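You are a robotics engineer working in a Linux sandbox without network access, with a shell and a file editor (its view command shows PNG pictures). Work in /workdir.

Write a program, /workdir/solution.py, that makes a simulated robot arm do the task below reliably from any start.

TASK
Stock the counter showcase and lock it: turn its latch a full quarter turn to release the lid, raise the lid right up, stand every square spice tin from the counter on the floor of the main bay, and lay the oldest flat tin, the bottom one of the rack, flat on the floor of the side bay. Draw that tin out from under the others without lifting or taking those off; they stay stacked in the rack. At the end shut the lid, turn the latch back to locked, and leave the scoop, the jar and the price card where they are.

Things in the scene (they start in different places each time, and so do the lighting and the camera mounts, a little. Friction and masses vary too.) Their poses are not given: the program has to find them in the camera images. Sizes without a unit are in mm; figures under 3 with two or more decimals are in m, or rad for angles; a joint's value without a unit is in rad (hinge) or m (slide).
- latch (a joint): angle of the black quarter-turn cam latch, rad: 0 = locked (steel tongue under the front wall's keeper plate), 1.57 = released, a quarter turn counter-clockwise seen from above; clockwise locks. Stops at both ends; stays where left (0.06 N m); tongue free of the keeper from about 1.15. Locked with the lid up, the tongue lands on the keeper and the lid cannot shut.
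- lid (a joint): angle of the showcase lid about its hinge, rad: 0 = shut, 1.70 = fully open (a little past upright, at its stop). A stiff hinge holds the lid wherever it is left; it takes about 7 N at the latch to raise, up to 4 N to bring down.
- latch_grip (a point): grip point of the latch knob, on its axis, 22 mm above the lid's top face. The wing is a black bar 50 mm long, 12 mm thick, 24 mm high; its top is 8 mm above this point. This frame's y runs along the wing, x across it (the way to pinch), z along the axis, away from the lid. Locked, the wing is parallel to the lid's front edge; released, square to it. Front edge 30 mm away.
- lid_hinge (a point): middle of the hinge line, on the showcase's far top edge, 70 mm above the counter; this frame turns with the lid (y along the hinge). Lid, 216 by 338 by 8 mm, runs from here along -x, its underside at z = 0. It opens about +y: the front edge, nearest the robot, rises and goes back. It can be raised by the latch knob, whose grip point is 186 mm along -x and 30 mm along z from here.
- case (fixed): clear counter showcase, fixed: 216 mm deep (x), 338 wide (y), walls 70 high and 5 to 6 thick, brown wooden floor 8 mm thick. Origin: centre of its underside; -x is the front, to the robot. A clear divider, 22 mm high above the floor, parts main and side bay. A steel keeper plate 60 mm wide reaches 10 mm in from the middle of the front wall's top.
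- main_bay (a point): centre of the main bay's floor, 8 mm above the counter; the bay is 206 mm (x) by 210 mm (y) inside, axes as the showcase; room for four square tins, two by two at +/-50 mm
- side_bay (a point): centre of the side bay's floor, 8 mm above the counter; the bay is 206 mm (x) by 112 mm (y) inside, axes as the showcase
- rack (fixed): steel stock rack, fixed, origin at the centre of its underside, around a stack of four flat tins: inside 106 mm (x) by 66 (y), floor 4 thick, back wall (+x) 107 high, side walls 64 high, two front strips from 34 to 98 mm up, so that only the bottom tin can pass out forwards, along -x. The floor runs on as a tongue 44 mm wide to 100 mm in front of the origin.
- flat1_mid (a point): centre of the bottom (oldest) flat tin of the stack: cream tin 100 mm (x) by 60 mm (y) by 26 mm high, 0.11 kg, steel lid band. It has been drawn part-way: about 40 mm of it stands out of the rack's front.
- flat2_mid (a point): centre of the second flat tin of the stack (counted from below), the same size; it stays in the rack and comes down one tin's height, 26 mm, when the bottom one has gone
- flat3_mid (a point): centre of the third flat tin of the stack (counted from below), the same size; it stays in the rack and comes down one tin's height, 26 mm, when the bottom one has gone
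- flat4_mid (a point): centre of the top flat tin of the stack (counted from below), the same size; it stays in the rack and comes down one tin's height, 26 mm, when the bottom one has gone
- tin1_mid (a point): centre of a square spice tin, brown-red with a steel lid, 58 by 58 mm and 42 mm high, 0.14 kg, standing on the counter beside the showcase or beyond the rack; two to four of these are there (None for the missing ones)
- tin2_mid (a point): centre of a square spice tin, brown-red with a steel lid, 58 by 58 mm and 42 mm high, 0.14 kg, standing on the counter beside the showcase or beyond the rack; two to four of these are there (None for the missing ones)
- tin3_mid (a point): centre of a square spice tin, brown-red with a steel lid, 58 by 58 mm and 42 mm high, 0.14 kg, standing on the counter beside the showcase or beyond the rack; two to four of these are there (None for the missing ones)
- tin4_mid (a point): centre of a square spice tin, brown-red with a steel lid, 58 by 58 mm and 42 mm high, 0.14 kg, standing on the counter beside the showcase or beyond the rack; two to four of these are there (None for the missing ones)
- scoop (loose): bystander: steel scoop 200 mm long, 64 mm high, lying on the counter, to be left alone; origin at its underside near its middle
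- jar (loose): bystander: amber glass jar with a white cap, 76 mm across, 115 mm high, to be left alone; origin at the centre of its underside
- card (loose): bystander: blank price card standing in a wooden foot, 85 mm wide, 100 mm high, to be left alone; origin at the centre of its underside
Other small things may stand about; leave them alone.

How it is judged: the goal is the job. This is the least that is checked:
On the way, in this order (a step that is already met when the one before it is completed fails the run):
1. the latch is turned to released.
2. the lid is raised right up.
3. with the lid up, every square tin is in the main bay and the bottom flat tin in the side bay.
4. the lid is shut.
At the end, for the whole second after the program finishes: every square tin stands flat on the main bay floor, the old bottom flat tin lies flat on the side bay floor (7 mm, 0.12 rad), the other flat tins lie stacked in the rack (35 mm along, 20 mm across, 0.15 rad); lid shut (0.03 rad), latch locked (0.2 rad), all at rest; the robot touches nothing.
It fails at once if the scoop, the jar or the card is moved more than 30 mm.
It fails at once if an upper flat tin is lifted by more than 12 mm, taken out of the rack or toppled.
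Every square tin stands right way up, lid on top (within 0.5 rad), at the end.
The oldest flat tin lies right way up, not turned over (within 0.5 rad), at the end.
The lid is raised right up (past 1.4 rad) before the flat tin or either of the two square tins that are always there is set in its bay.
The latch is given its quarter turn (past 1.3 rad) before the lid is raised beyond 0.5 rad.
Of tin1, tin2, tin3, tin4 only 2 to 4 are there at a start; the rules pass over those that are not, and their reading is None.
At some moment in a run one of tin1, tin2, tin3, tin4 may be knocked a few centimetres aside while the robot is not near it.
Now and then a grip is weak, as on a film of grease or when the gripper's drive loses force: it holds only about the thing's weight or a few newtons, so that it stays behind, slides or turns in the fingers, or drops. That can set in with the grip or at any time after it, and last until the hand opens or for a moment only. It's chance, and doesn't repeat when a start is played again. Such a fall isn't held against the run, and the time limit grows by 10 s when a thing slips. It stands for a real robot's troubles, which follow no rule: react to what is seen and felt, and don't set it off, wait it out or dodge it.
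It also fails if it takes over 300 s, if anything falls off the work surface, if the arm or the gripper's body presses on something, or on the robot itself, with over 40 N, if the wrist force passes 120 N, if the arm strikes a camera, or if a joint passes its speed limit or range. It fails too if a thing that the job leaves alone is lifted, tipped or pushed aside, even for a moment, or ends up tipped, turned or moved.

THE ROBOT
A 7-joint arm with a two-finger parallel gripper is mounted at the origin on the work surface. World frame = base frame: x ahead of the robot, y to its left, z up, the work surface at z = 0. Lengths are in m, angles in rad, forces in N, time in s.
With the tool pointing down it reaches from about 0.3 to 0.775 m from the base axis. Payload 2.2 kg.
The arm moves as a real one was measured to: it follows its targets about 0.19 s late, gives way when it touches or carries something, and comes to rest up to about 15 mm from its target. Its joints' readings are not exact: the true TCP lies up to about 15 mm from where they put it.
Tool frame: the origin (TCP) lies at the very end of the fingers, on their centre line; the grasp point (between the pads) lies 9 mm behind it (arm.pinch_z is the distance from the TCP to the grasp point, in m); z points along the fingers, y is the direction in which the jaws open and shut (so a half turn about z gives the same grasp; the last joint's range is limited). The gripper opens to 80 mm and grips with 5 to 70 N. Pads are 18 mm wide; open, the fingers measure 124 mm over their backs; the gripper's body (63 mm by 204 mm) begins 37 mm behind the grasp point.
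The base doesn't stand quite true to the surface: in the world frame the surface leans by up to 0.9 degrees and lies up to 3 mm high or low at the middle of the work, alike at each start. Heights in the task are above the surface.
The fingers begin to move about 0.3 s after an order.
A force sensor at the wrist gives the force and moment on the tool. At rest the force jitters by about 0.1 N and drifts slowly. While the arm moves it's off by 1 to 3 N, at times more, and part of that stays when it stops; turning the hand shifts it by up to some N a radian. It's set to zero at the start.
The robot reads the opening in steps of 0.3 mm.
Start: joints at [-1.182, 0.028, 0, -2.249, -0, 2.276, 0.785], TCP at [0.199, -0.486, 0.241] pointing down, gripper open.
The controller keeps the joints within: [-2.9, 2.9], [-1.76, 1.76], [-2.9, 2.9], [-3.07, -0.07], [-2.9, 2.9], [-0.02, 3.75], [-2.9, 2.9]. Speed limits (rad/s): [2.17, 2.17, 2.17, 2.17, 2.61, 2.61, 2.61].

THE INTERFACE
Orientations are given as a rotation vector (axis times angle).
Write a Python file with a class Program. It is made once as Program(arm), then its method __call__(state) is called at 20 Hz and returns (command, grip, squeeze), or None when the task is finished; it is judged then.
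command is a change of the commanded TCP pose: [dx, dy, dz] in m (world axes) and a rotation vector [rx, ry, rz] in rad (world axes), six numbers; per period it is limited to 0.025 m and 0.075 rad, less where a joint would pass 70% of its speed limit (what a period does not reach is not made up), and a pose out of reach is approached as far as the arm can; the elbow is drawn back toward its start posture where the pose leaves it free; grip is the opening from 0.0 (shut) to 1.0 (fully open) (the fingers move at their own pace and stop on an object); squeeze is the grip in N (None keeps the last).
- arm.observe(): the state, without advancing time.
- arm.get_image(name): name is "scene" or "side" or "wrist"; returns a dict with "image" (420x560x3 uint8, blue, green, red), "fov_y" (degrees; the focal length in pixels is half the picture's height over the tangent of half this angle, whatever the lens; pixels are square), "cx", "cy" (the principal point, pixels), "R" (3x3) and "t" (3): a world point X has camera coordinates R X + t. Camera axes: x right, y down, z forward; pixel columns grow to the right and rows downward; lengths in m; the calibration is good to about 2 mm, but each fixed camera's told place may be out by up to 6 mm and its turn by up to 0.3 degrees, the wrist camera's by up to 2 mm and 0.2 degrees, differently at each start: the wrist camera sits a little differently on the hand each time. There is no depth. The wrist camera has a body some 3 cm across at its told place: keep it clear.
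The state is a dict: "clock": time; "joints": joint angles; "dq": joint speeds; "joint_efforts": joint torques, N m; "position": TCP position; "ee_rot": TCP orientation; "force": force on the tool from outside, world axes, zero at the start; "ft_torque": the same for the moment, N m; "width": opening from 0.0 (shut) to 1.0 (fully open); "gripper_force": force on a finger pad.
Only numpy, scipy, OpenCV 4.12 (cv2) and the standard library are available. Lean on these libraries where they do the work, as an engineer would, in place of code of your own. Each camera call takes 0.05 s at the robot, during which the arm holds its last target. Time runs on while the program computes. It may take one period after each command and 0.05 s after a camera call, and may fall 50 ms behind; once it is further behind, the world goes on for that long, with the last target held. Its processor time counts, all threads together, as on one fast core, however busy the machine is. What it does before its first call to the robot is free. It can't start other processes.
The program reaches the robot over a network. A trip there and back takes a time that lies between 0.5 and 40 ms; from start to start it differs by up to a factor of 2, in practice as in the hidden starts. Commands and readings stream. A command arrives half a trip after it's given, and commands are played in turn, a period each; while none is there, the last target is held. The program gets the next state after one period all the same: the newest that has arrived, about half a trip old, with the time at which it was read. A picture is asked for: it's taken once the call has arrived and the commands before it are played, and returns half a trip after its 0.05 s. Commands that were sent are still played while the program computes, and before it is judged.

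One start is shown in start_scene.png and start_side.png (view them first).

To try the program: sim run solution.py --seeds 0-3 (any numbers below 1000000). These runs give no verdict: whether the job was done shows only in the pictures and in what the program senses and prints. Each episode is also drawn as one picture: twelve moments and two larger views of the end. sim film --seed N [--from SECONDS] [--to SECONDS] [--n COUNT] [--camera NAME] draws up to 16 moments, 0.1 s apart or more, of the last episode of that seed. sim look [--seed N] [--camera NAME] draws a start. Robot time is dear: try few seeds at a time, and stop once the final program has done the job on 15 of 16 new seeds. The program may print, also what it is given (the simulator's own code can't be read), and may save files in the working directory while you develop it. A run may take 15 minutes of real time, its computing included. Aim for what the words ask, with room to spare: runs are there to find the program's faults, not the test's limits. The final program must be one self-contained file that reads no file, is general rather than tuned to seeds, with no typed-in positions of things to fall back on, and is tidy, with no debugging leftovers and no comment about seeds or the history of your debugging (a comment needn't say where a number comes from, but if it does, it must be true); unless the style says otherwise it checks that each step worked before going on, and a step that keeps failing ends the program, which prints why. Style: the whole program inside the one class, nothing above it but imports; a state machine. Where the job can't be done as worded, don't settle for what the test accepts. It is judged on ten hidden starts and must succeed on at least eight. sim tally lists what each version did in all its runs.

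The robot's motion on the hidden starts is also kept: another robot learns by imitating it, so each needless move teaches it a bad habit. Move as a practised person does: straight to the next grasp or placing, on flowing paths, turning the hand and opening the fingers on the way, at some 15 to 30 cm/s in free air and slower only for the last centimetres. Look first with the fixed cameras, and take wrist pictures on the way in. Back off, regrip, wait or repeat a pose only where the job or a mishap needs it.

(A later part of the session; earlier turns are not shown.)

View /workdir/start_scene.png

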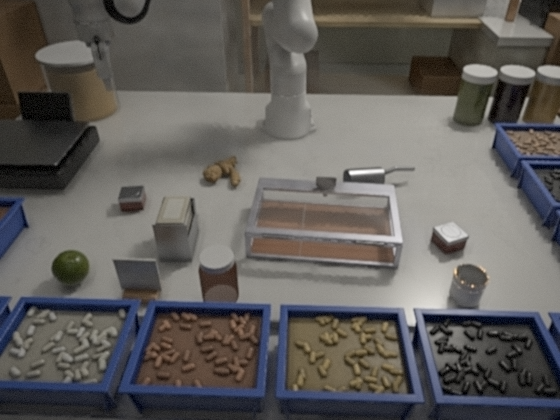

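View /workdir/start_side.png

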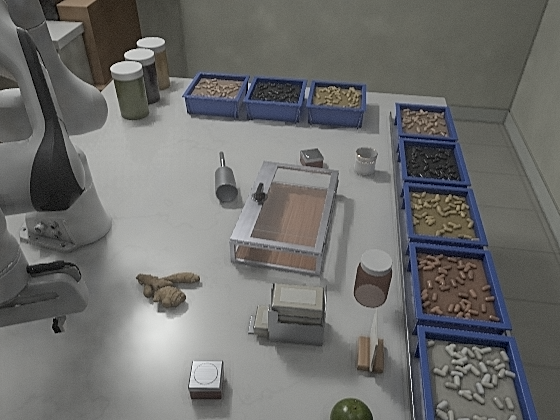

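View /workdir/pics/w0.png

View /workdir/pics/w1.png

```text
seed 1: ran (47.06 s)
  peaks (forces smoothed over 0.04 s; joint_speed as a share of its limit): {'wrist_N': 16.16, 'joint_speed': 0.71}
seed 1 drawn, picture: /workdir/pics/film_17_1.png
1 run
mv [ 71.4  -9.7 -91.9] 1.667 [ 77.6   9.5 -95.3] 1.758 [-0.279  -0.2762  1.5402]
tinR [ 74.2  -0.6 -93.4] 3.258 [ 74.2  -0.6 -93.4] 3.35 [-0.2763 -0.2795  1.554 ]
mv [ 74.9  -0.1 -89.7] 4.1 [ 73.4  -1.4 -98.5] 4.192 [-0.2758 -0.2785  1.5523]
tinR2 [ 74.2  -0.6 -93.4] 5.942 [ 74.2  -0.6 -93.4] 6.042 [-0.2762 -0.2792  1.5541]
up [ 74.2  -0.6 -93.4] 9.717 [ 74.2  -0.6 -93.4] 9.808 [-0.2761 -0.2788  1.5541]
rack [ 74.2  -0.6 -93.4] 12.308 [ 74.2  -0.6 -93.4] 12.4 [-0.276  -0.2789  1.554 ]
mv [ 73.7  -0.8 -90.5] 13.0 [ 75.   -0.4 -98.2] 13.1 [-0.2777 -0.2794  1.5541]
rack2 [ 74.2  -0.6 -93.4] 14.7 [ 74.2  -0.6 -93.4] 14.8 [-0.275  -0.2792  1.5545]
up [ 74.2  -0.6 -93.4] 17.4 [ 74.2  -0.6 -93.4] 17.492 [-0.2762 -0.2789  1.5541]
mv [ 68.7  -6.2 -93.9] 18.742 [ 81.8   5.2 -92.8] 18.833 [-0.2807 -0.2752  1.5058]
mv [ 68.1  -2.1 -94.8] 19.333 [ 81.1   0.7 -92. ] 19.425 [-0.2778 -0.2766  1.5228]
knob [ 74.2  -0.6 -93.4] 20.875 [ 74.2  -0.6 -93.4] 20.975 [-0.2762 -0.2789  1.5541]
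mv [ 73.9  -0.5 -90.7] 21.575 [ 74.7  -0.5 -97.8] 21.675 [-0.2756 -0.2811  1.5535]
knob2 [ 74.2  -0.6 -93.4] 23.275 [ 74.2  -0.6 -93.4] 23.367 [-0.2764 -0.279   1.5541]
case [ 74.2  -0.5 -93.4] 26.75 [ 74.2  -0.8 -93.4] 26.85 [-0.2762 -0.2789  1.5539]
case2 [ 74.2  -0.6 -93.4] 29.35 [ 74.2  -0.6 -93.4] 29.45 [-0.2762 -0.2789  1.5541]
mv [ 80.1  -9.4 -94.2] 31.125 [ 66.3   8.9 -92.7] 31.217 [-0.2761 -0.2821  1.6122]
tinL [ 74.2  -0.6 -93.3] 33.117 [ 74.2  -0.7 -93.5] 33.217 [-0.2763 -0.2788  1.5541]
tinL2 [ 74.2  -0.6 -93.4] 36.592 [ 74.2  -0.6 -93.4] 36.683 [-0.2763 -0.279   1.5543]
far [ 74.2  -0.6 -93.4] 41.283 [ 74.2  -0.6 -93.5] 41.375 [-0.2762 -0.2787  1.5541]
shut [ 74.2  -0.6 -93.4] 43.558 [ 74.2  -0.6 -93.4] 43.65 [-0.2762 -0.2788  1.5541]
60 [ 74.2  -0.6 -93.4] 45.65 [ 74.2  -0.6 -93.4] 45.742 [-0.2762 -0.2788  1.5541]
0.00 [ 0.199 -0.486  0.242] [-0. -0.  0.] [-0. -0.  0.] [0. 0. 0.] 1.00 0.79
0.37 [ 0.204 -0.484  0.241] [-4.8 -2.   0.7] [-0.    -0.     0.006] [ 0.2 -0.  -0. ] 1.00 0.79
0.57 [ 0.223 -0.476  0.239] [-22.7  -9.5   3.3] [-0.    -0.     0.033] [-0.2 -0.   0.3] 1.00 0.79
0.77 [ 0.259 -0.461  0.234] [-46.7 -19.5   8.2] [-0.    -0.     0.068] [-0.6  0.2 -0.2] 1.00 0.82
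0.97 [ 0.308 -0.441  0.227] [-66.2 -25.4  12.3] [0.005 0.001 0.097] [-0.1 -0.1  0. ] 1.00 0.92
1.17 [ 0.364 -0.417  0.219] [-77.7 -25.4  13.7] [0.01  0.001 0.114] [-1.2 -0.3 -0.8] 1.00 1.07
1.37 [ 0.417 -0.395  0.212] [-77.7 -22.1  14.7] [ 0.012 -0.003  0.114] [0.3 0.4 0.9] 1.00 1.25
1.57 [ 0.46  -0.377  0.206] [-67.2 -16.   14. ] [ 0.012 -0.004  0.1  ] [-0.   0.5 -0.5] 1.00 1.43
1.86 [ 0.488 -0.365  0.202] [-30.8  -1.8   7.5] [ 0.009 -0.008  0.055] [1.1 1.  1.1] 1.00 1.63
2.06 [ 0.499 -0.36   0.2  ] [-22.1  -1.1   4.1] [ 0.009 -0.012  0.039] [-0.7 -0.2 -0.3] 1.00 1.69
2.26 [ 0.5  -0.36  0.2 ] [-6.7  3.7  1.9] [ 0.008 -0.018  0.02 ] [0.7 0.7 0.1] 1.00 1.73
2.46 [ 0.5  -0.36  0.2 ] [-0.9  4.8  0.3] [ 0.006 -0.018  0.014] [-0.2  0.3 -0.2] 1.00 1.75
2.66 [ 0.5  -0.36  0.2 ] [-1.4  2.8  0.1] [ 0.003 -0.017  0.011] [-0.3 -0.1 -0. ] 1.00 1.75
2.86 [ 0.5  -0.36  0.2 ] [-1.7  2.1  0.2] [ 0.001 -0.015  0.011] [-0.4  0.3 -0.5] 1.00 1.75
3.06 [ 0.5  -0.36  0.2 ] [-1.7  2.   0.1] [-0.001 -0.013  0.011] [-0.2  0.  -0. ] 1.00 1.75
3.26 [ 0.5  -0.36  0.2 ] [-1.8  1.8  0. ] [-0.003 -0.012  0.011] [-0.2  0.2 -0. ] 1.00 1.75
3.55 [ 0.499 -0.36   0.197] [-1.2  1.8  3.1] [-0.006 -0.01   0.012] [-0.1  0.4 -0. ] 1.00 1.75
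3.75 [ 0.497 -0.362  0.185] [ 0.9  2.7 14. ] [-0.006 -0.008  0.011] [ 0.2  0.3 -0.1] 1.00 1.75
3.95 [ 0.492 -0.364  0.166] [ 3.   4.1 27.3] [-0.002  0.001  0.008] [-0.5 -0.1 -0.2] 1.00 1.75
4.24 [ 0.488 -0.366  0.144] [ 3.3  3.1 25.3] [ 0.005  0.011 -0.001] [-0.1 -0.2 -0.3] 1.00 1.75
4.44 [ 0.483 -0.368  0.125] [ 4.8  3.6 27.7] [ 0.007  0.013 -0.006] [-0.1 -0.4  0.4] 1.00 1.75
4.64 [ 0.481 -0.37   0.113] [ 3.5  3.1 22.1] [ 0.006  0.012 -0.008] [ 0.2 -0.3  0.2] 1.00 1.74
4.84 [ 0.48 -0.37  0.11] [0.5 1.8 9.2] [ 0.007  0.014 -0.009] [-0.  -0.  -0.2] 1.00 1.74
5.04 [ 0.48 -0.37  0.11] [-0.8  0.8  2.3] [ 0.008  0.015 -0.008] [-0.4 -0.1  0. ] 1.00 1.74
5.24 [ 0.48 -0.37  0.11] [-0.7  0.8  1.9] [ 0.007  0.016 -0.007] [-0.4  0.1  0.1] 1.00 1.74
5.44 [ 0.48 -0.37  0.11] [-0.6  0.9  1.8] [ 0.006  0.016 -0.007] [-0.1  0.   0.4] 1.00 1.74
5.64 [ 0.48 -0.37  0.11] [-0.7  0.7  1.8] [ 0.005  0.017 -0.006] [-0.1  0.1 -0. ] 1.00 1.74
5.84 [ 0.48 -0.37  0.11] [-0.8  0.6  1.8] [ 0.004  0.018 -0.005] [-0.  -0.2  0.2] 1.00 1.73
6.32 [ 0.48 -0.37  0.11] [-0.9  0.2  1.6] [ 0.002  0.019 -0.008] [-0.4 -0.1  0. ] 1.00 1.73
6.52 [ 0.479 -0.367  0.112] [-0.3 -2.2 -0.2] [ 0.002  0.019 -0.037] [-0.5 -0.2  0.3] 1.00 1.73
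6.72 [ 0.478 -0.361  0.117] [ 1.7 -7.9 -4.9] [ 0.001  0.019 -0.101] [-0.5 -0.4  0.2] 1.00 1.71
6.92 [ 0.475 -0.35   0.125] [  5.2 -16.6 -12.9] [ 0.001  0.019 -0.181] [-0.5 -0.  -0.4] 1.00 1.66
7.12 [ 0.471 -0.336  0.136] [  9.5 -22.8 -19.8] [ 0.004  0.017 -0.257] [-0.7  0.6  0.1] 1.00 1.56
7.32 [ 0.467 -0.319  0.148] [ 14.3 -25.4 -23. ] [ 0.007  0.011 -0.315] [-0.2 -0.6  0. ] 1.00 1.41
7.52 [ 0.463 -0.301  0.162] [ 17.  -26.6 -24.1] [ 0.01   0.003 -0.344] [-0.   0.   0.3] 1.00 1.22
7.72 [ 0.459 -0.284  0.174] [ 18.2 -26.4 -23.4] [ 0.009 -0.005 -0.338] [0.5 0.2 0.5] 1.00 1.02
7.92 [ 0.455 -0.27   0.185] [ 18.3 -23.7 -21.1] [ 0.005 -0.012 -0.299] [-0.3  0.1  0.4] 1.00 0.81
8.12 [ 0.452 -0.259  0.193] [ 16.2 -19.1 -17. ] [-0.    -0.012 -0.233] [0.5 1.1 0.3] 1.00 0.63
8.32 [ 0.451 -0.253  0.198] [ 12.8 -14.9 -11.8] [-0.007 -0.01  -0.153] [0.  0.8 0. ] 1.00 0.48
8.52 [ 0.45 -0.25  0.2 ] [  9.5 -10.8  -7.3] [-0.013 -0.008 -0.077] [-0.1  1.1  0.2] 1.00 0.38
8.72 [ 0.45 -0.25  0.2 ] [ 8.3 -6.3 -4.4] [-0.016 -0.007 -0.025] [ 0.3  1.1 -0.2] 1.00 0.33
8.92 [ 0.45 -0.25  0.2 ] [ 7.8 -4.7 -3.7] [-0.017 -0.006 -0.008] [0.  1.2 0. ] 1.00 0.32
9.12 [ 0.45 -0.25  0.2 ] [ 7.4 -5.1 -4. ] [-0.018 -0.006 -0.005] [0.3 0.9 0. ] 1.00 0.32
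9.32 [ 0.45 -0.25  0.2 ] [ 7.3 -5.2 -4.1] [-0.018 -0.005 -0.004] [ 0.2  1.1 -0. ] 1.00 0.32
9.52 [ 0.45 -0.25  0.2 ] [ 7.3 -5.1 -4.1] [-0.018 -0.005 -0.004] [0.4 1.  0.2] 1.00 0.31
9.72 [ 0.45 -0.25  0.2 ] [ 7.3 -5.1 -4.2] [-0.018 -0.005 -0.004] [0.6 0.9 0.1] 1.00 0.31
10.01 [ 0.45  -0.25   0.198] [ 7.6 -5.4 -2.1] [-0.018  0.017 -0.005] [0.4 1.  0. ] 1.00 0.31
10.21 [ 0.448 -0.248  0.19 ] [ 8.  -5.9  5. ] [-0.012  0.092 -0.005] [0.8 0.9 0.4] 1.00 0.30
10.41 [ 0.446 -0.246  0.177] [10.9 -6.8 13.9] [-0.003  0.171 -0.005] [0.8 0.8 0.6] 1.00 0.26
10.61 [ 0.444 -0.244  0.163] [14.1 -7.  16.8] [ 0.004  0.202 -0.003] [1.4 1.  0. ] 1.00 0.14
10.81 [ 0.442 -0.242  0.15 ] [11.1 -5.7 16.3] [ 0.013  0.196 -0.002] [-0.5  1.2 -0.3] 1.00 -0.12
11.01 [ 0.44  -0.24   0.142] [ 7.9 -1.  18. ] [0.016 0.172 0.002] [-0.2  1.   0.2] 1.00 -0.44
11.21 [ 0.44 -0.24  0.14] [ 2.4  2.2 14.4] [0.016 0.117 0.007] [-0.4  1.   0.6] 1.00 -0.76
11.41 [ 0.44 -0.24  0.14] [-1.5  2.3  9.6] [0.013 0.081 0.01 ] [-0.   1.  -0.2] 1.00 -0.93
11.61 [ 0.44 -0.24  0.14] [-0.3  1.6  9.2] [0.012 0.073 0.011] [-0.1  1.1  0.3] 1.00 -0.97
11.81 [ 0.44 -0.24  0.14] [0.2 1.3 9.6] [0.012 0.071 0.01 ] [-0.1  1.   0.1] 1.00 -0.97
12.01 [ 0.44 -0.24  0.14] [0.2 1.2 9.5] [0.011 0.07  0.01 ] [0.1 0.7 0.3] 1.00 -0.97
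12.21 [ 0.44 -0.24  0.14] [0.2 1.2 9.5] [0.011 0.071 0.009] [-0.1  1.   0.3] 1.00 -0.97
12.50 [ 0.44  -0.24   0.139] [-0.3  1.1 10.6] [0.01  0.071 0.009] [0.1 1.  0.3] 1.00 -0.97
12.70 [ 0.445 -0.24   0.129] [-4.3  1.2 19.9] [0.01  0.071 0.008] [-0.1  0.9  0.9] 1.00 -0.97
12.90 [ 0.453 -0.24   0.11 ] [-10.6   2.5  35.2] [0.013 0.066 0.01 ] [0.5 1.2 0.8] 1.00 -1.01
13.20 [ 0.462 -0.24   0.089] [-10.8   4.3  35.3] [0.017 0.061 0.013] [-0.2  1.1  0.6] 1.00 -1.13
13.40 [ 0.468 -0.24   0.075] [-10.9   3.8  35.3] [0.019 0.06  0.013] [-0.1  0.7  0.6] 1.00 -1.21
13.60 [ 0.47 -0.24  0.07] [-5.6  3.7 23.6] [0.021 0.058 0.014] [-0.   0.7  0.2] 1.00 -1.29
13.80 [ 0.47 -0.24  0.07] [-1.   2.7 11.7] [0.021 0.062 0.014] [ 0.3  0.8 -0.2] 1.00 -1.32
14.00 [ 0.47 -0.24  0.07] [0.6 1.5 8.9] [0.018 0.065 0.012] [0.1 1.1 0.3] 1.00 -1.33
14.20 [ 0.47 -0.24  0.07] [1.  0.9 9.2] [0.013 0.067 0.012] [0.1 1.3 0.5] 1.00 -1.33
14.40 [ 0.47 -0.24  0.07] [0.6 0.5 9. ] [0.008 0.069 0.012] [-0.2  1.2  0.4] 1.00 -1.33
14.60 [ 0.47 -0.24  0.07] [0.3 0.  8.9] [0.004 0.072 0.012] [-0.   1.2  0.2] 1.00 -1.33
14.90 [ 0.47  -0.239  0.071] [ 0.3 -1.1  7.8] [-0.001  0.07   0.014] [-0.1  1.3  0.3] 1.00 -1.33
15.10 [ 0.466 -0.233  0.081] [ 3.6 -7.1 -2.1] [-0.009  0.032  0.034] [-0.1  0.8  0.4] 1.00 -1.33
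15.30 [ 0.459 -0.22   0.104] [ 13.7 -19.9 -23.7] [-0.009 -0.046  0.069] [-0.5  1.2 -0.6] 1.00 -1.25
15.50 [ 0.448 -0.2    0.136] [ 25.7 -35.  -46.7] [-0.012 -0.116  0.108] [ 0.4  0.7 -0.3] 1.00 -0.94
15.70 [ 0.436 -0.18   0.171] [ 35.8 -48.4 -63.7] [-0.03  -0.192  0.147] [-0.2  0.3 -0.4] 1.00 -0.58
15.90 [ 0.427 -0.163  0.199] [ 42.4 -56.4 -72.9] [-0.046 -0.244  0.173] [ 0.2  0.9 -0.5] 1.00 -0.21
16.10 [ 0.421 -0.153  0.216] [ 42.2 -51.  -69.2] [-0.028 -0.227  0.168] [-0.1  0.3 -0.3] 1.00 0.15
16.30 [ 0.42 -0.15  0.22] [ 35.6 -38.9 -51.7] [-0.009 -0.172  0.133] [0.6 2.  0.6] 1.00 0.39
16.50 [ 0.42 -0.15  0.22] [ 30.4 -33.6 -39.9] [-0.003 -0.146  0.112] [0.2 0.9 0.5] 1.00 0.48
16.70 [ 0.42 -0.15  0.22] [ 28.4 -32.6 -39.7] [-0.003 -0.141  0.107] [0.1 0.9 0.1] 1.00 0.49
16.90 [ 0.42 -0.15  0.22] [ 27.6 -32.5 -40.3] [-0.003 -0.139  0.106] [0.4 0.9 0.1] 1.00 0.49
17.10 [ 0.42 -0.15  0.22] [ 27.6 -32.6 -40.3] [-0.003 -0.139  0.106] [0.2 1.  0.3] 1.00 0.49
17.30 [ 0.42 -0.15  0.22] [ 27.6 -32.6 -40.3] [-0.003 -0.139  0.106] [-0.   1.1  0.2] 1.00 0.49
17.59 [ 0.42  -0.149  0.22 ] [ 27.5 -33.4 -40.2] [-0.004 -0.139  0.109] [0.4 0.9 0.2] 1.00 0.49
17.79 [ 0.421 -0.142  0.22 ] [ 26.5 -40.7 -40.2] [-0.006 -0.139  0.141] [0.3 0.8 0.2] 1.00 0.49
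17.99 [ 0.424 -0.123  0.22 ] [ 24.9 -55.3 -40.9] [-0.01  -0.136  0.204] [0.2 0.4 0. ] 1.00 0.52
18.19 [ 0.428 -0.092  0.22 ] [ 23.1 -71.3 -41.9] [-0.018 -0.128  0.279] [0.8 0.3 0.7] 1.00 0.64
18.39 [ 0.433 -0.053  0.22 ] [ 21.1 -84.7 -42. ] [-0.031 -0.117  0.342] [ 1.2  0.1 -0.1] 1.00 0.84
18.59 [ 0.439 -0.009  0.22 ] [ 19.8 -91.6 -41.5] [-0.05  -0.106  0.38 ] [-0.1  0.8 -0.1] 1.00 1.13
18.88 [0.445 0.034 0.22 ] [ 21.6 -67.7 -41.6] [-0.072 -0.101  0.298] [0.3 1.  0.9] 1.00 1.63
19.08 [0.45  0.069 0.22 ] [ 16.2 -75.2 -42.3] [-0.083 -0.091  0.332] [ 0.3 -0.7 -0.3] 1.00 1.84
19.28 [0.453 0.094 0.22 ] [ 13.6 -69.4 -38.8] [-0.094 -0.078  0.286] [ 0.7  0.2 -0.4] 1.00 2.09
19.57 [0.455 0.107 0.22 ] [ 15.4 -43.4 -35.8] [-0.099 -0.069  0.187] [0.2 0.9 0.1] 1.00 2.35
19.77 [0.455 0.11  0.22 ] [ 17.  -38.8 -37. ] [-0.099 -0.064  0.142] [ 0.4 -0.7 -0.2] 1.00 2.43
19.98 [0.455 0.11  0.22 ] [ 18.4 -31.7 -37.5] [-0.098 -0.061  0.114] [-0.2  0.1  0.1] 1.00 2.47
20.18 [0.455 0.11  0.22 ] [ 18.7 -30.2 -37.8] [-0.098 -0.061  0.107] [-0.3  0.2  0.1] 1.00 2.48
20.38 [0.455 0.11  0.22 ] [ 18.9 -31.  -37.8] [-0.098 -0.06   0.105] [-0.2 -0.2 -0. ] 1.00 2.48
20.57 [0.455 0.11  0.22 ] [ 18.9 -31.  -37.8] [-0.098 -0.06   0.105] [-0.2  0.  -0.2] 1.00 2.48
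20.77 [0.455 0.11  0.22 ] [ 18.9 -30.9 -37.8] [-0.097 -0.06   0.105] [-0.1 -0.  -0. ] 1.00 2.48
21.07 [0.455 0.11  0.219] [ 18.9 -30.9 -36.7] [-0.097 -0.06   0.105] [-0.2 -0.1 -0. ] 1.00 2.48
21.27 [0.455 0.11  0.209] [ 18.8 -30.9 -27.4] [-0.098 -0.06   0.105] [-0.1  0.1  0.2] 1.00 2.48
21.48 [0.455 0.11  0.19 ] [ 17.7 -31.5 -12.5] [-0.101 -0.053  0.104] [0.  0.3 0.6] 1.00 2.49
21.77 [0.455 0.11  0.169] [ 16.3 -32.6 -12.5] [-0.109 -0.036  0.102] [ 0.5 -0.  -0.2] 1.00 2.51
21.98 [0.455 0.11  0.155] [ 17.  -32.8 -12.1] [-0.11  -0.035  0.102] [-0.4 -0.3 -0.1] 1.00 2.53
22.18 [0.455 0.11  0.15 ] [ 17.3 -32.8 -24. ] [-0.11  -0.034  0.102] [ 0.   0.4 -0.4] 1.00 2.55
22.38 [0.455 0.11  0.15 ] [ 16.4 -32.9 -35.1] [-0.11  -0.03   0.102] [-0.2 -0.2 -0. ] 1.00 2.56
22.57 [0.455 0.11  0.15 ] [ 16.3 -32.8 -36.7] [-0.11  -0.029  0.102] [-0.2  0.4  0.3] 1.00 2.56
22.77 [0.455 0.11  0.15 ] [ 16.4 -32.8 -36.7] [-0.111 -0.03   0.103] [0.1 0.3 0.2] 1.00 2.56
22.98 [0.455 0.11  0.15 ] [ 16.5 -32.9 -36.7] [-0.113 -0.03   0.103] [-0.   0.1  0.1] 1.00 2.56
23.18 [0.455 0.11  0.15 ] [ 16.5 -33.  -36.7] [-0.114 -0.031  0.103] [-0.   0.3  0.3] 1.00 2.56
23.65 [0.455 0.11  0.15 ] [ 16.4 -33.1 -37.1] [-0.115 -0.032  0.1  ] [-0.2  0.2  0.4] 1.00 2.56
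23.85 [0.457 0.11  0.154] [ 14.4 -33.2 -40.7] [-0.115 -0.034  0.058] [0.  0.  0.4] 1.00 2.56
24.05 [0.463 0.11  0.163] [ 10.2 -32.1 -49.2] [-0.113 -0.043 -0.036] [-0.4  0.3 -0.1] 1.00 2.55
24.25 [0.472 0.11  0.179] [  7.  -31.  -60.5] [-0.108 -0.059 -0.13 ] [ 0.1 -0.   0.5] 1.00 2.47
24.45 [0.483 0.11  0.199] [  5.6 -29.9 -69.8] [-0.096 -0.086 -0.204] [0.2 0.1 0.3] 1.00 2.31
24.65 [0.496 0.11  0.221] [  6.2 -30.5 -73.9] [-0.069 -0.117 -0.25 ] [-0.   1.3 -0.6] 1.00 2.07
24.85 [0.508 0.11  0.242] [  6.7 -31.4 -73.4] [-0.041 -0.133 -0.255] [0.6 0.4 0.5] 1.00 1.77
25.05 [0.518 0.11  0.26 ] [  8.8 -32.  -68.2] [-0.017 -0.139 -0.215] [0.  0.7 0.3] 1.00 1.47
25.25 [0.525 0.11  0.272] [ 12.5 -32.4 -60.5] [ 0.003 -0.14  -0.139] [0.5 0.8 0.4] 1.00 1.21
25.45 [0.529 0.11  0.278] [ 17.3 -32.5 -52. ] [ 0.015 -0.138 -0.046] [0.4 0.6 0.2] 1.00 1.01
25.65 [0.53 0.11 0.28] [ 21.6 -32.  -44.9] [ 0.02  -0.137  0.038] [0.4 1.  0.1] 1.00 0.89
25.85 [0.53 0.11 0.28] [ 23.5 -31.4 -41.6] [ 0.022 -0.137  0.08 ] [0.8 1.4 0.2] 1.00 0.84
26.05 [0.53 0.11 0.28] [ 23.6 -31.3 -41.4] [ 0.022 -0.136  0.09 ] [0.6 1.1 0.1] 1.00 0.83
26.25 [0.53 0.11 0.28] [ 23.5 -31.2 -41.4] [ 0.022 -0.136  0.091] [ 0.4  1.1 -0.1] 1.00 0.83
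26.45 [0.53 0.11 0.28] [ 23.5 -31.2 -41.4] [ 0.022 -0.136  0.092] [0.2 1.  0. ] 1.00 0.83
26.65 [0.53 0.11 0.28] [ 23.6 -31.5 -41.4] [ 0.022 -0.136  0.091] [0.3 1.  0.2] 1.00 0.83
26.95 [0.53  0.11  0.279] [ 23.7 -32.5 -40.2] [ 0.022 -0.136  0.091] [0.4 1.1 0.1] 1.00 0.83
27.15 [0.53  0.11  0.268] [ 23.7 -32.7 -29.3] [ 0.022 -0.136  0.091] [0.3 0.9 0. ] 1.00 0.83
27.35 [0.53  0.11  0.243] [ 23.4 -32.6  -6.2] [ 0.022 -0.134  0.091] [0.3 1.  1.1] 1.00 0.82
27.55 [0.53 0.11 0.21] [ 20.5 -32.8  12.3] [ 0.022 -0.117  0.091] [0.7 0.7 0.9] 1.00 0.82
27.75 [0.53  0.11  0.177] [ 19.7 -32.6  15.1] [ 0.023 -0.115  0.092] [-0.1  1.4  0.5] 1.00 0.82
27.95 [0.53  0.11  0.152] [ 19.  -32.5   3.6] [ 0.026 -0.112  0.092] [ 0.1  0.6 -0.2] 1.00 0.82
28.15 [0.53  0.11  0.141] [ 18.8 -32.4 -15.4] [ 0.027 -0.109  0.092] [ 0.7  1.7 -0.3] 1.00 0.82
28.35 [0.53 0.11 0.14] [ 17.9 -32.5 -32.2] [ 0.028 -0.106  0.093] [ 0.7  0.9 -0.3] 1.00 0.82
28.55 [0.53 0.11 0.14] [ 17.5 -32.5 -36.6] [ 0.028 -0.105  0.093] [ 0.1  0.8 -0.1] 1.00 0.82
28.75 [0.53 0.11 0.14] [ 17.6 -32.5 -36.5] [ 0.028 -0.106  0.093] [0.5 0.9 0.2] 1.00 0.82
28.95 [0.53 0.11 0.14] [ 17.6 -32.4 -36.5] [ 0.028 -0.106  0.093] [0.4 1.1 0.2] 1.00 0.82
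29.15 [0.53 0.11 0.14] [ 17.6 -32.4 -36.5] [ 0.028 -0.106  0.093] [0.5 1.1 0. ] 1.00 0.82
29.35 [0.53 0.11 0.14] [ 17.6 -32.5 -36.6] [ 0.028 -0.106  0.093] [ 0.3  0.8 -0.1] 1.00 0.82
29.82 [0.53  0.112 0.14 ] [ 17.9 -34.8 -36.9] [ 0.029 -0.105  0.078] [0.5 0.9 0.1] 1.00 0.82
30.02 [0.529 0.122 0.142] [ 19.  -44.  -38.5] [ 0.032 -0.105  0.024] [0.4 0.6 0.2] 1.00 0.81
30.23 [0.526 0.142 0.145] [ 20.9 -58.5 -41.4] [ 0.038 -0.103 -0.056] [ 0.6  0.7 -0.1] 1.00 0.78
30.43 [0.523 0.17  0.15 ] [ 23.5 -71.  -44.4] [ 0.054 -0.102 -0.14 ] [ 1.4  0.7 -0.3] 1.00 0.70
30.62 [0.518 0.206 0.155] [ 26.2 -79.3 -46.5] [ 0.079 -0.102 -0.208] [0.6 0.6 0.7] 1.00 0.59
30.82 [0.514 0.245 0.162] [ 26.4 -83.9 -47. ] [ 0.102 -0.086 -0.248] [ 0.   0.8 -0.2] 1.00 0.44
31.02 [0.509 0.282 0.168] [ 24.9 -84.  -44.2] [ 0.119 -0.059 -0.254] [-0.3  1.  -0.9] 1.00 0.27
31.32 [0.505 0.315 0.173] [ 20.8 -62.4 -38.1] [ 0.134 -0.026 -0.139] [-0.6  3.3  0.6] 1.00 0.04
31.52 [0.502 0.339 0.177] [ 21.4 -66.8 -39.6] [ 0.134 -0.007 -0.146] [-0.6  1.6  0.2] 1.00 -0.07
31.72 [0.501 0.354 0.179] [ 20.4 -56.3 -37.9] [ 0.133  0.009 -0.077] [-1.1  1.5  0.5] 1.00 -0.19
31.92 [0.5   0.359 0.18 ] [ 18.9 -41.9 -35.8] [0.133 0.018 0.003] [-0.3  1.9  0. ] 1.00 -0.27
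32.12 [0.5  0.36 0.18] [ 18.3 -32.6 -35.1] [0.134 0.021 0.059] [-0.7  1.7 -0.3] 1.00 -0.31
32.32 [0.5  0.36 0.18] [ 19.4 -31.3 -35.7] [0.13  0.02  0.079] [-1.   1.3  0.3] 1.00 -0.33
32.52 [0.5  0.36 0.18] [ 20.5 -32.4 -36.4] [0.124 0.017 0.085] [-0.9  1.6  0.3] 1.00 -0.34
32.72 [0.5  0.36 0.18] [ 21.2 -32.9 -37.1] [0.119 0.014 0.088] [-1.   1.6  0.5] 1.00 -0.34
32.92 [0.5  0.36 0.18] [ 21.5 -32.9 -37.6] [0.117 0.014 0.089] [-0.8  1.4  0.4] 1.00 -0.35
33.12 [0.5  0.36 0.18] [ 21.7 -32.7 -38. ] [0.117 0.014 0.089] [-1.1  1.6  0.2] 1.00 -0.35
33.59 [0.5   0.36  0.179] [ 22.2 -32.4 -37.6] [0.117 0.015 0.07 ] [-1.1  1.6  0.3] 1.00 -0.36
33.79 [0.499 0.36  0.176] [ 23.2 -32.7 -34.5] [0.115 0.02  0.004] [-0.6  1.4  0.2] 1.00 -0.37
33.99 [0.497 0.36  0.169] [ 23.6 -33.  -28.7] [ 0.11   0.031 -0.092] [-0.3  0.9  0.6] 1.00 -0.43
34.19 [0.494 0.36  0.159] [ 23.8 -34.  -22.9] [ 0.101  0.05  -0.19 ] [-1.2  1.1  0.1] 1.00 -0.55
34.39 [0.491 0.36  0.148] [ 23.6 -33.8 -19.7] [ 0.089  0.075 -0.264] [-1.4  1.1  0.1] 1.00 -0.73
34.59 [0.487 0.36  0.136] [ 22.4 -31.8 -18.9] [ 0.065  0.096 -0.293] [-1.2  0.9  0.3] 1.00 -0.94
34.79 [0.484 0.36  0.125] [ 21.7 -31.1 -20.3] [ 0.036  0.107 -0.272] [-1.4  0.8  0.4] 1.00 -1.16
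34.99 [0.482 0.36  0.117] [ 21.2 -31.3 -23.7] [ 0.011  0.11  -0.209] [-1.3  0.1  0.6] 1.00 -1.37
35.19 [0.481 0.36  0.112] [ 19.1 -30.9 -26.3] [-0.01   0.115 -0.12 ] [-2.4  0.2  0.8] 1.00 -1.54
35.39 [0.48 0.36 0.11] [ 16.1 -30.  -24.7] [-0.023  0.12  -0.028] [-7.5 -0.7 10.6] 1.00 -1.66
35.59 [0.48 0.36 0.11] [ 13.1 -30.2 -24.5] [-0.03   0.128  0.035] [-9.3 -2.2 12.1] 1.00 -1.72
35.79 [0.48 0.36 0.11] [ 12.1 -30.4 -24.7] [-0.037  0.128  0.058] [-10.1  -2.3  13. ] 1.00 -1.74
35.99 [0.48 0.36 0.11] [ 11.7 -30.4 -25.1] [-0.046  0.124  0.066] [-10.7  -2.   13.4] 1.00 -1.74
36.19 [0.48 0.36 0.11] [ 11.6 -30.4 -25.2] [-0.05   0.122  0.069] [-10.7  -1.5  13.1] 1.00 -1.75
36.39 [0.48 0.36 0.11] [ 11.5 -30.4 -25.2] [-0.05   0.123  0.071] [-10.   -1.3  12.7] 1.00 -1.76
36.59 [0.48 0.36 0.11] [ 11.4 -30.4 -25.1] [-0.05   0.123  0.072] [-9.8 -1.  12.1] 1.00 -1.77
36.88 [0.481 0.359 0.11 ] [ 10.6 -29.8 -25.6] [-0.05   0.124  0.081] [-9.4 -0.8 12.2] 1.00 -1.78
37.08 [0.484 0.356 0.113] [  7.7 -27.  -27.5] [-0.047  0.126  0.112] [-8.8  0.2 11.5] 1.00 -1.78
37.28 [0.49  0.35  0.117] [  2.2 -20.8 -31.7] [-0.037  0.13   0.17 ] [-9.7  1.9 10.3] 1.00 -1.78
37.48 [0.501 0.34  0.124] [ -3.1 -14.7 -38.2] [-0.022  0.133  0.255] [-2.   2.7  0.4] 1.00 -1.77
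37.68 [0.515 0.327 0.134] [ -1.7 -16.7 -45.8] [-0.008  0.127  0.328] [-0.9  0.8  0.2] 1.00 -1.74
37.88 [0.533 0.309 0.147] [ -3.9 -12.6 -53.4] [0.014 0.117 0.391] [-0.8  0.5  0.4] 1.00 -1.65
38.08 [0.554 0.289 0.162] [ -6.   -5.9 -59.9] [0.04  0.098 0.444] [-2.3  1.2 -0.8] 1.00 -1.53
38.28 [0.577 0.267 0.178] [ -7.5  -2.9 -64.2] [0.064 0.08  0.481] [-0.2  0.8 -0.2] 1.00 -1.38
38.48 [0.601 0.244 0.194] [ -8.4  -2.4 -64.9] [0.085 0.057 0.5  ] [-0.6  1.6  0.4] 1.00 -1.20
38.68 [0.625 0.222 0.211] [ -8.6  -3.1 -63.9] [0.1   0.027 0.501] [-0.9  2.  -0.1] 1.00 -1.00
38.88 [0.647 0.201 0.226] [ -8.2  -5.1 -61.2] [ 0.107 -0.004  0.484] [-0.9  1.5 -0.8] 1.00 -0.79
39.08 [0.666 0.182 0.24 ] [ -7.7  -8.5 -55.9] [ 0.107 -0.035  0.449] [-1.   1.8 -0.2] 1.00 -0.57
39.28 [0.683 0.166 0.251] [ -5.8 -12.7 -50.1] [ 0.102 -0.06   0.399] [-1.1  1.5  0.4] 1.00 -0.37
39.48 [0.695 0.154 0.26 ] [ -1.7 -17.2 -46.5] [ 0.094 -0.079  0.339] [-0.4  2.1  0.2] 1.00 -0.19
39.68 [0.704 0.146 0.266] [  3.7 -21.3 -43.5] [ 0.089 -0.092  0.273] [-0.   1.5  0.3] 1.00 -0.04
39.88 [0.708 0.142 0.269] [  9.4 -25.  -40.4] [ 0.089 -0.1    0.208] [-0.4  1.   0.2] 1.00 0.07
40.08 [0.71 0.14 0.27] [ 14.4 -28.7 -37.8] [ 0.091 -0.104  0.153] [-0.4  0.8  0. ] 1.00 0.13
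40.28 [0.71 0.14 0.27] [ 17.7 -30.4 -36.5] [ 0.094 -0.106  0.119] [-0.   1.6  0.3] 1.00 0.17
40.48 [0.71 0.14 0.27] [ 18.7 -30.3 -36.6] [ 0.095 -0.106  0.109] [-0.1  1.6  0.2] 1.00 0.18
40.68 [0.71 0.14 0.27] [ 18.9 -30.1 -36.9] [ 0.095 -0.104  0.108] [-0.   1.5  0.3] 1.00 0.19
40.88 [0.71 0.14 0.27] [ 19.  -30.1 -37.1] [ 0.095 -0.103  0.107] [-0.2  1.5  0.5] 1.00 0.20
41.08 [0.71 0.14 0.27] [ 19.1 -30.1 -37.4] [ 0.095 -0.102  0.107] [0.2 1.4 0.2] 1.00 0.21
41.28 [0.71 0.14 0.27] [ 19.2 -30.1 -37.5] [ 0.095 -0.102  0.107] [0.2 1.6 0.5] 1.00 0.21
41.76 [0.71 0.14 0.27] [ 19.3 -30.3 -37.6] [ 0.096 -0.101  0.107] [-0.   1.4  0.5] 1.00 0.22
41.96 [0.71 0.14 0.27] [ 19.3 -29.9 -37.7] [ 0.095 -0.101  0.108] [-0.   1.5  0.4] 0.96 0.22
42.16 [0.71 0.14 0.27] [ 19.3 -30.  -37.8] [ 0.095 -0.1    0.108] [0.  1.3 0.3] 0.73 0.22
42.36 [0.71 0.14 0.27] [ 19.3 -30.1 -37.9] [ 0.095 -0.1    0.108] [0.1 1.5 0.4] 0.48 0.23
42.56 [0.71 0.14 0.27] [ 19.4 -30.1 -38. ] [ 0.095 -0.099  0.108] [-0.2  1.3  0.4] 0.24 0.23
42.76 [0.71 0.14 0.27] [ 19.4 -30.1 -38. ] [ 0.095 -0.099  0.108] [0.1 1.3 0.4] 0.02 0.23
42.96 [0.71 0.14 0.27] [ 19.4 -30.1 -38. ] [ 0.095 -0.099  0.108] [-0.1  1.4  0.3] 0.01 0.24
43.16 [0.71 0.14 0.27] [ 19.4 -30.1 -38. ] [ 0.095 -0.098  0.108] [-0.1  1.3  0.3] 0.01 0.24
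43.36 [0.71 0.14 0.27] [ 19.4 -30.1 -38.1] [ 0.095 -0.098  0.108] [-0.1  1.6  0.1] 0.01 0.24
43.56 [0.71 0.14 0.27] [ 19.3 -30.1 -38.1] [ 0.095 -0.098  0.108] [-0.1  1.5  0.3] 0.01 0.24
43.85 [0.71 0.14 0.27] [ 19.3 -30.1 -38.1] [ 0.095 -0.098  0.108] [0.2 1.5 0.3] 0.01 0.25
44.05 [0.71 0.14 0.27] [ 19.3 -30.1 -38.1] [ 0.095 -0.098  0.108] [-0.2  1.4  0.4] 0.04 0.25
44.25 [0.71 0.14 0.27] [ 19.3 -30.1 -38.1] [ 0.095 -0.098  0.108] [0.  1.5 0.2] 0.27 0.25
44.45 [0.71 0.14 0.27] [ 19.3 -30.1 -38.1] [ 0.095 -0.097  0.108] [-0.1  1.5  0.3] 0.52 0.25
44.65 [0.71 0.14 0.27] [ 19.3 -30.1 -38.1] [ 0.095 -0.097  0.108] [0.  1.4 0.3] 0.74 0.25
44.85 [0.71 0.14 0.27] [ 19.3 -30.1 -38.1] [ 0.095 -0.097  0.108] [-0.   1.3  0.2] 0.75 0.25
45.05 [0.71 0.14 0.27] [ 19.3 -30.1 -38.1] [ 0.095 -0.097  0.108] [0.1 1.2 0.2] 0.75 0.25
45.25 [0.71 0.14 0.27] [ 19.3 -30.1 -38.1] [ 0.095 -0.097  0.108] [0.  1.3 0.3] 0.75 0.25
45.45 [0.71 0.14 0.27] [ 19.2 -30.1 -38.1] [ 0.095 -0.097  0.108] [0.1 1.3 0. ] 0.75 0.26

real	1m20.705s
user	0m0.051s
sys	0m0.020s
Traceback (most recent call last):
  File "<string>", line 1, in <module>
    import matplotlib
ModuleNotFoundError: No module named 'matplotlib'
```

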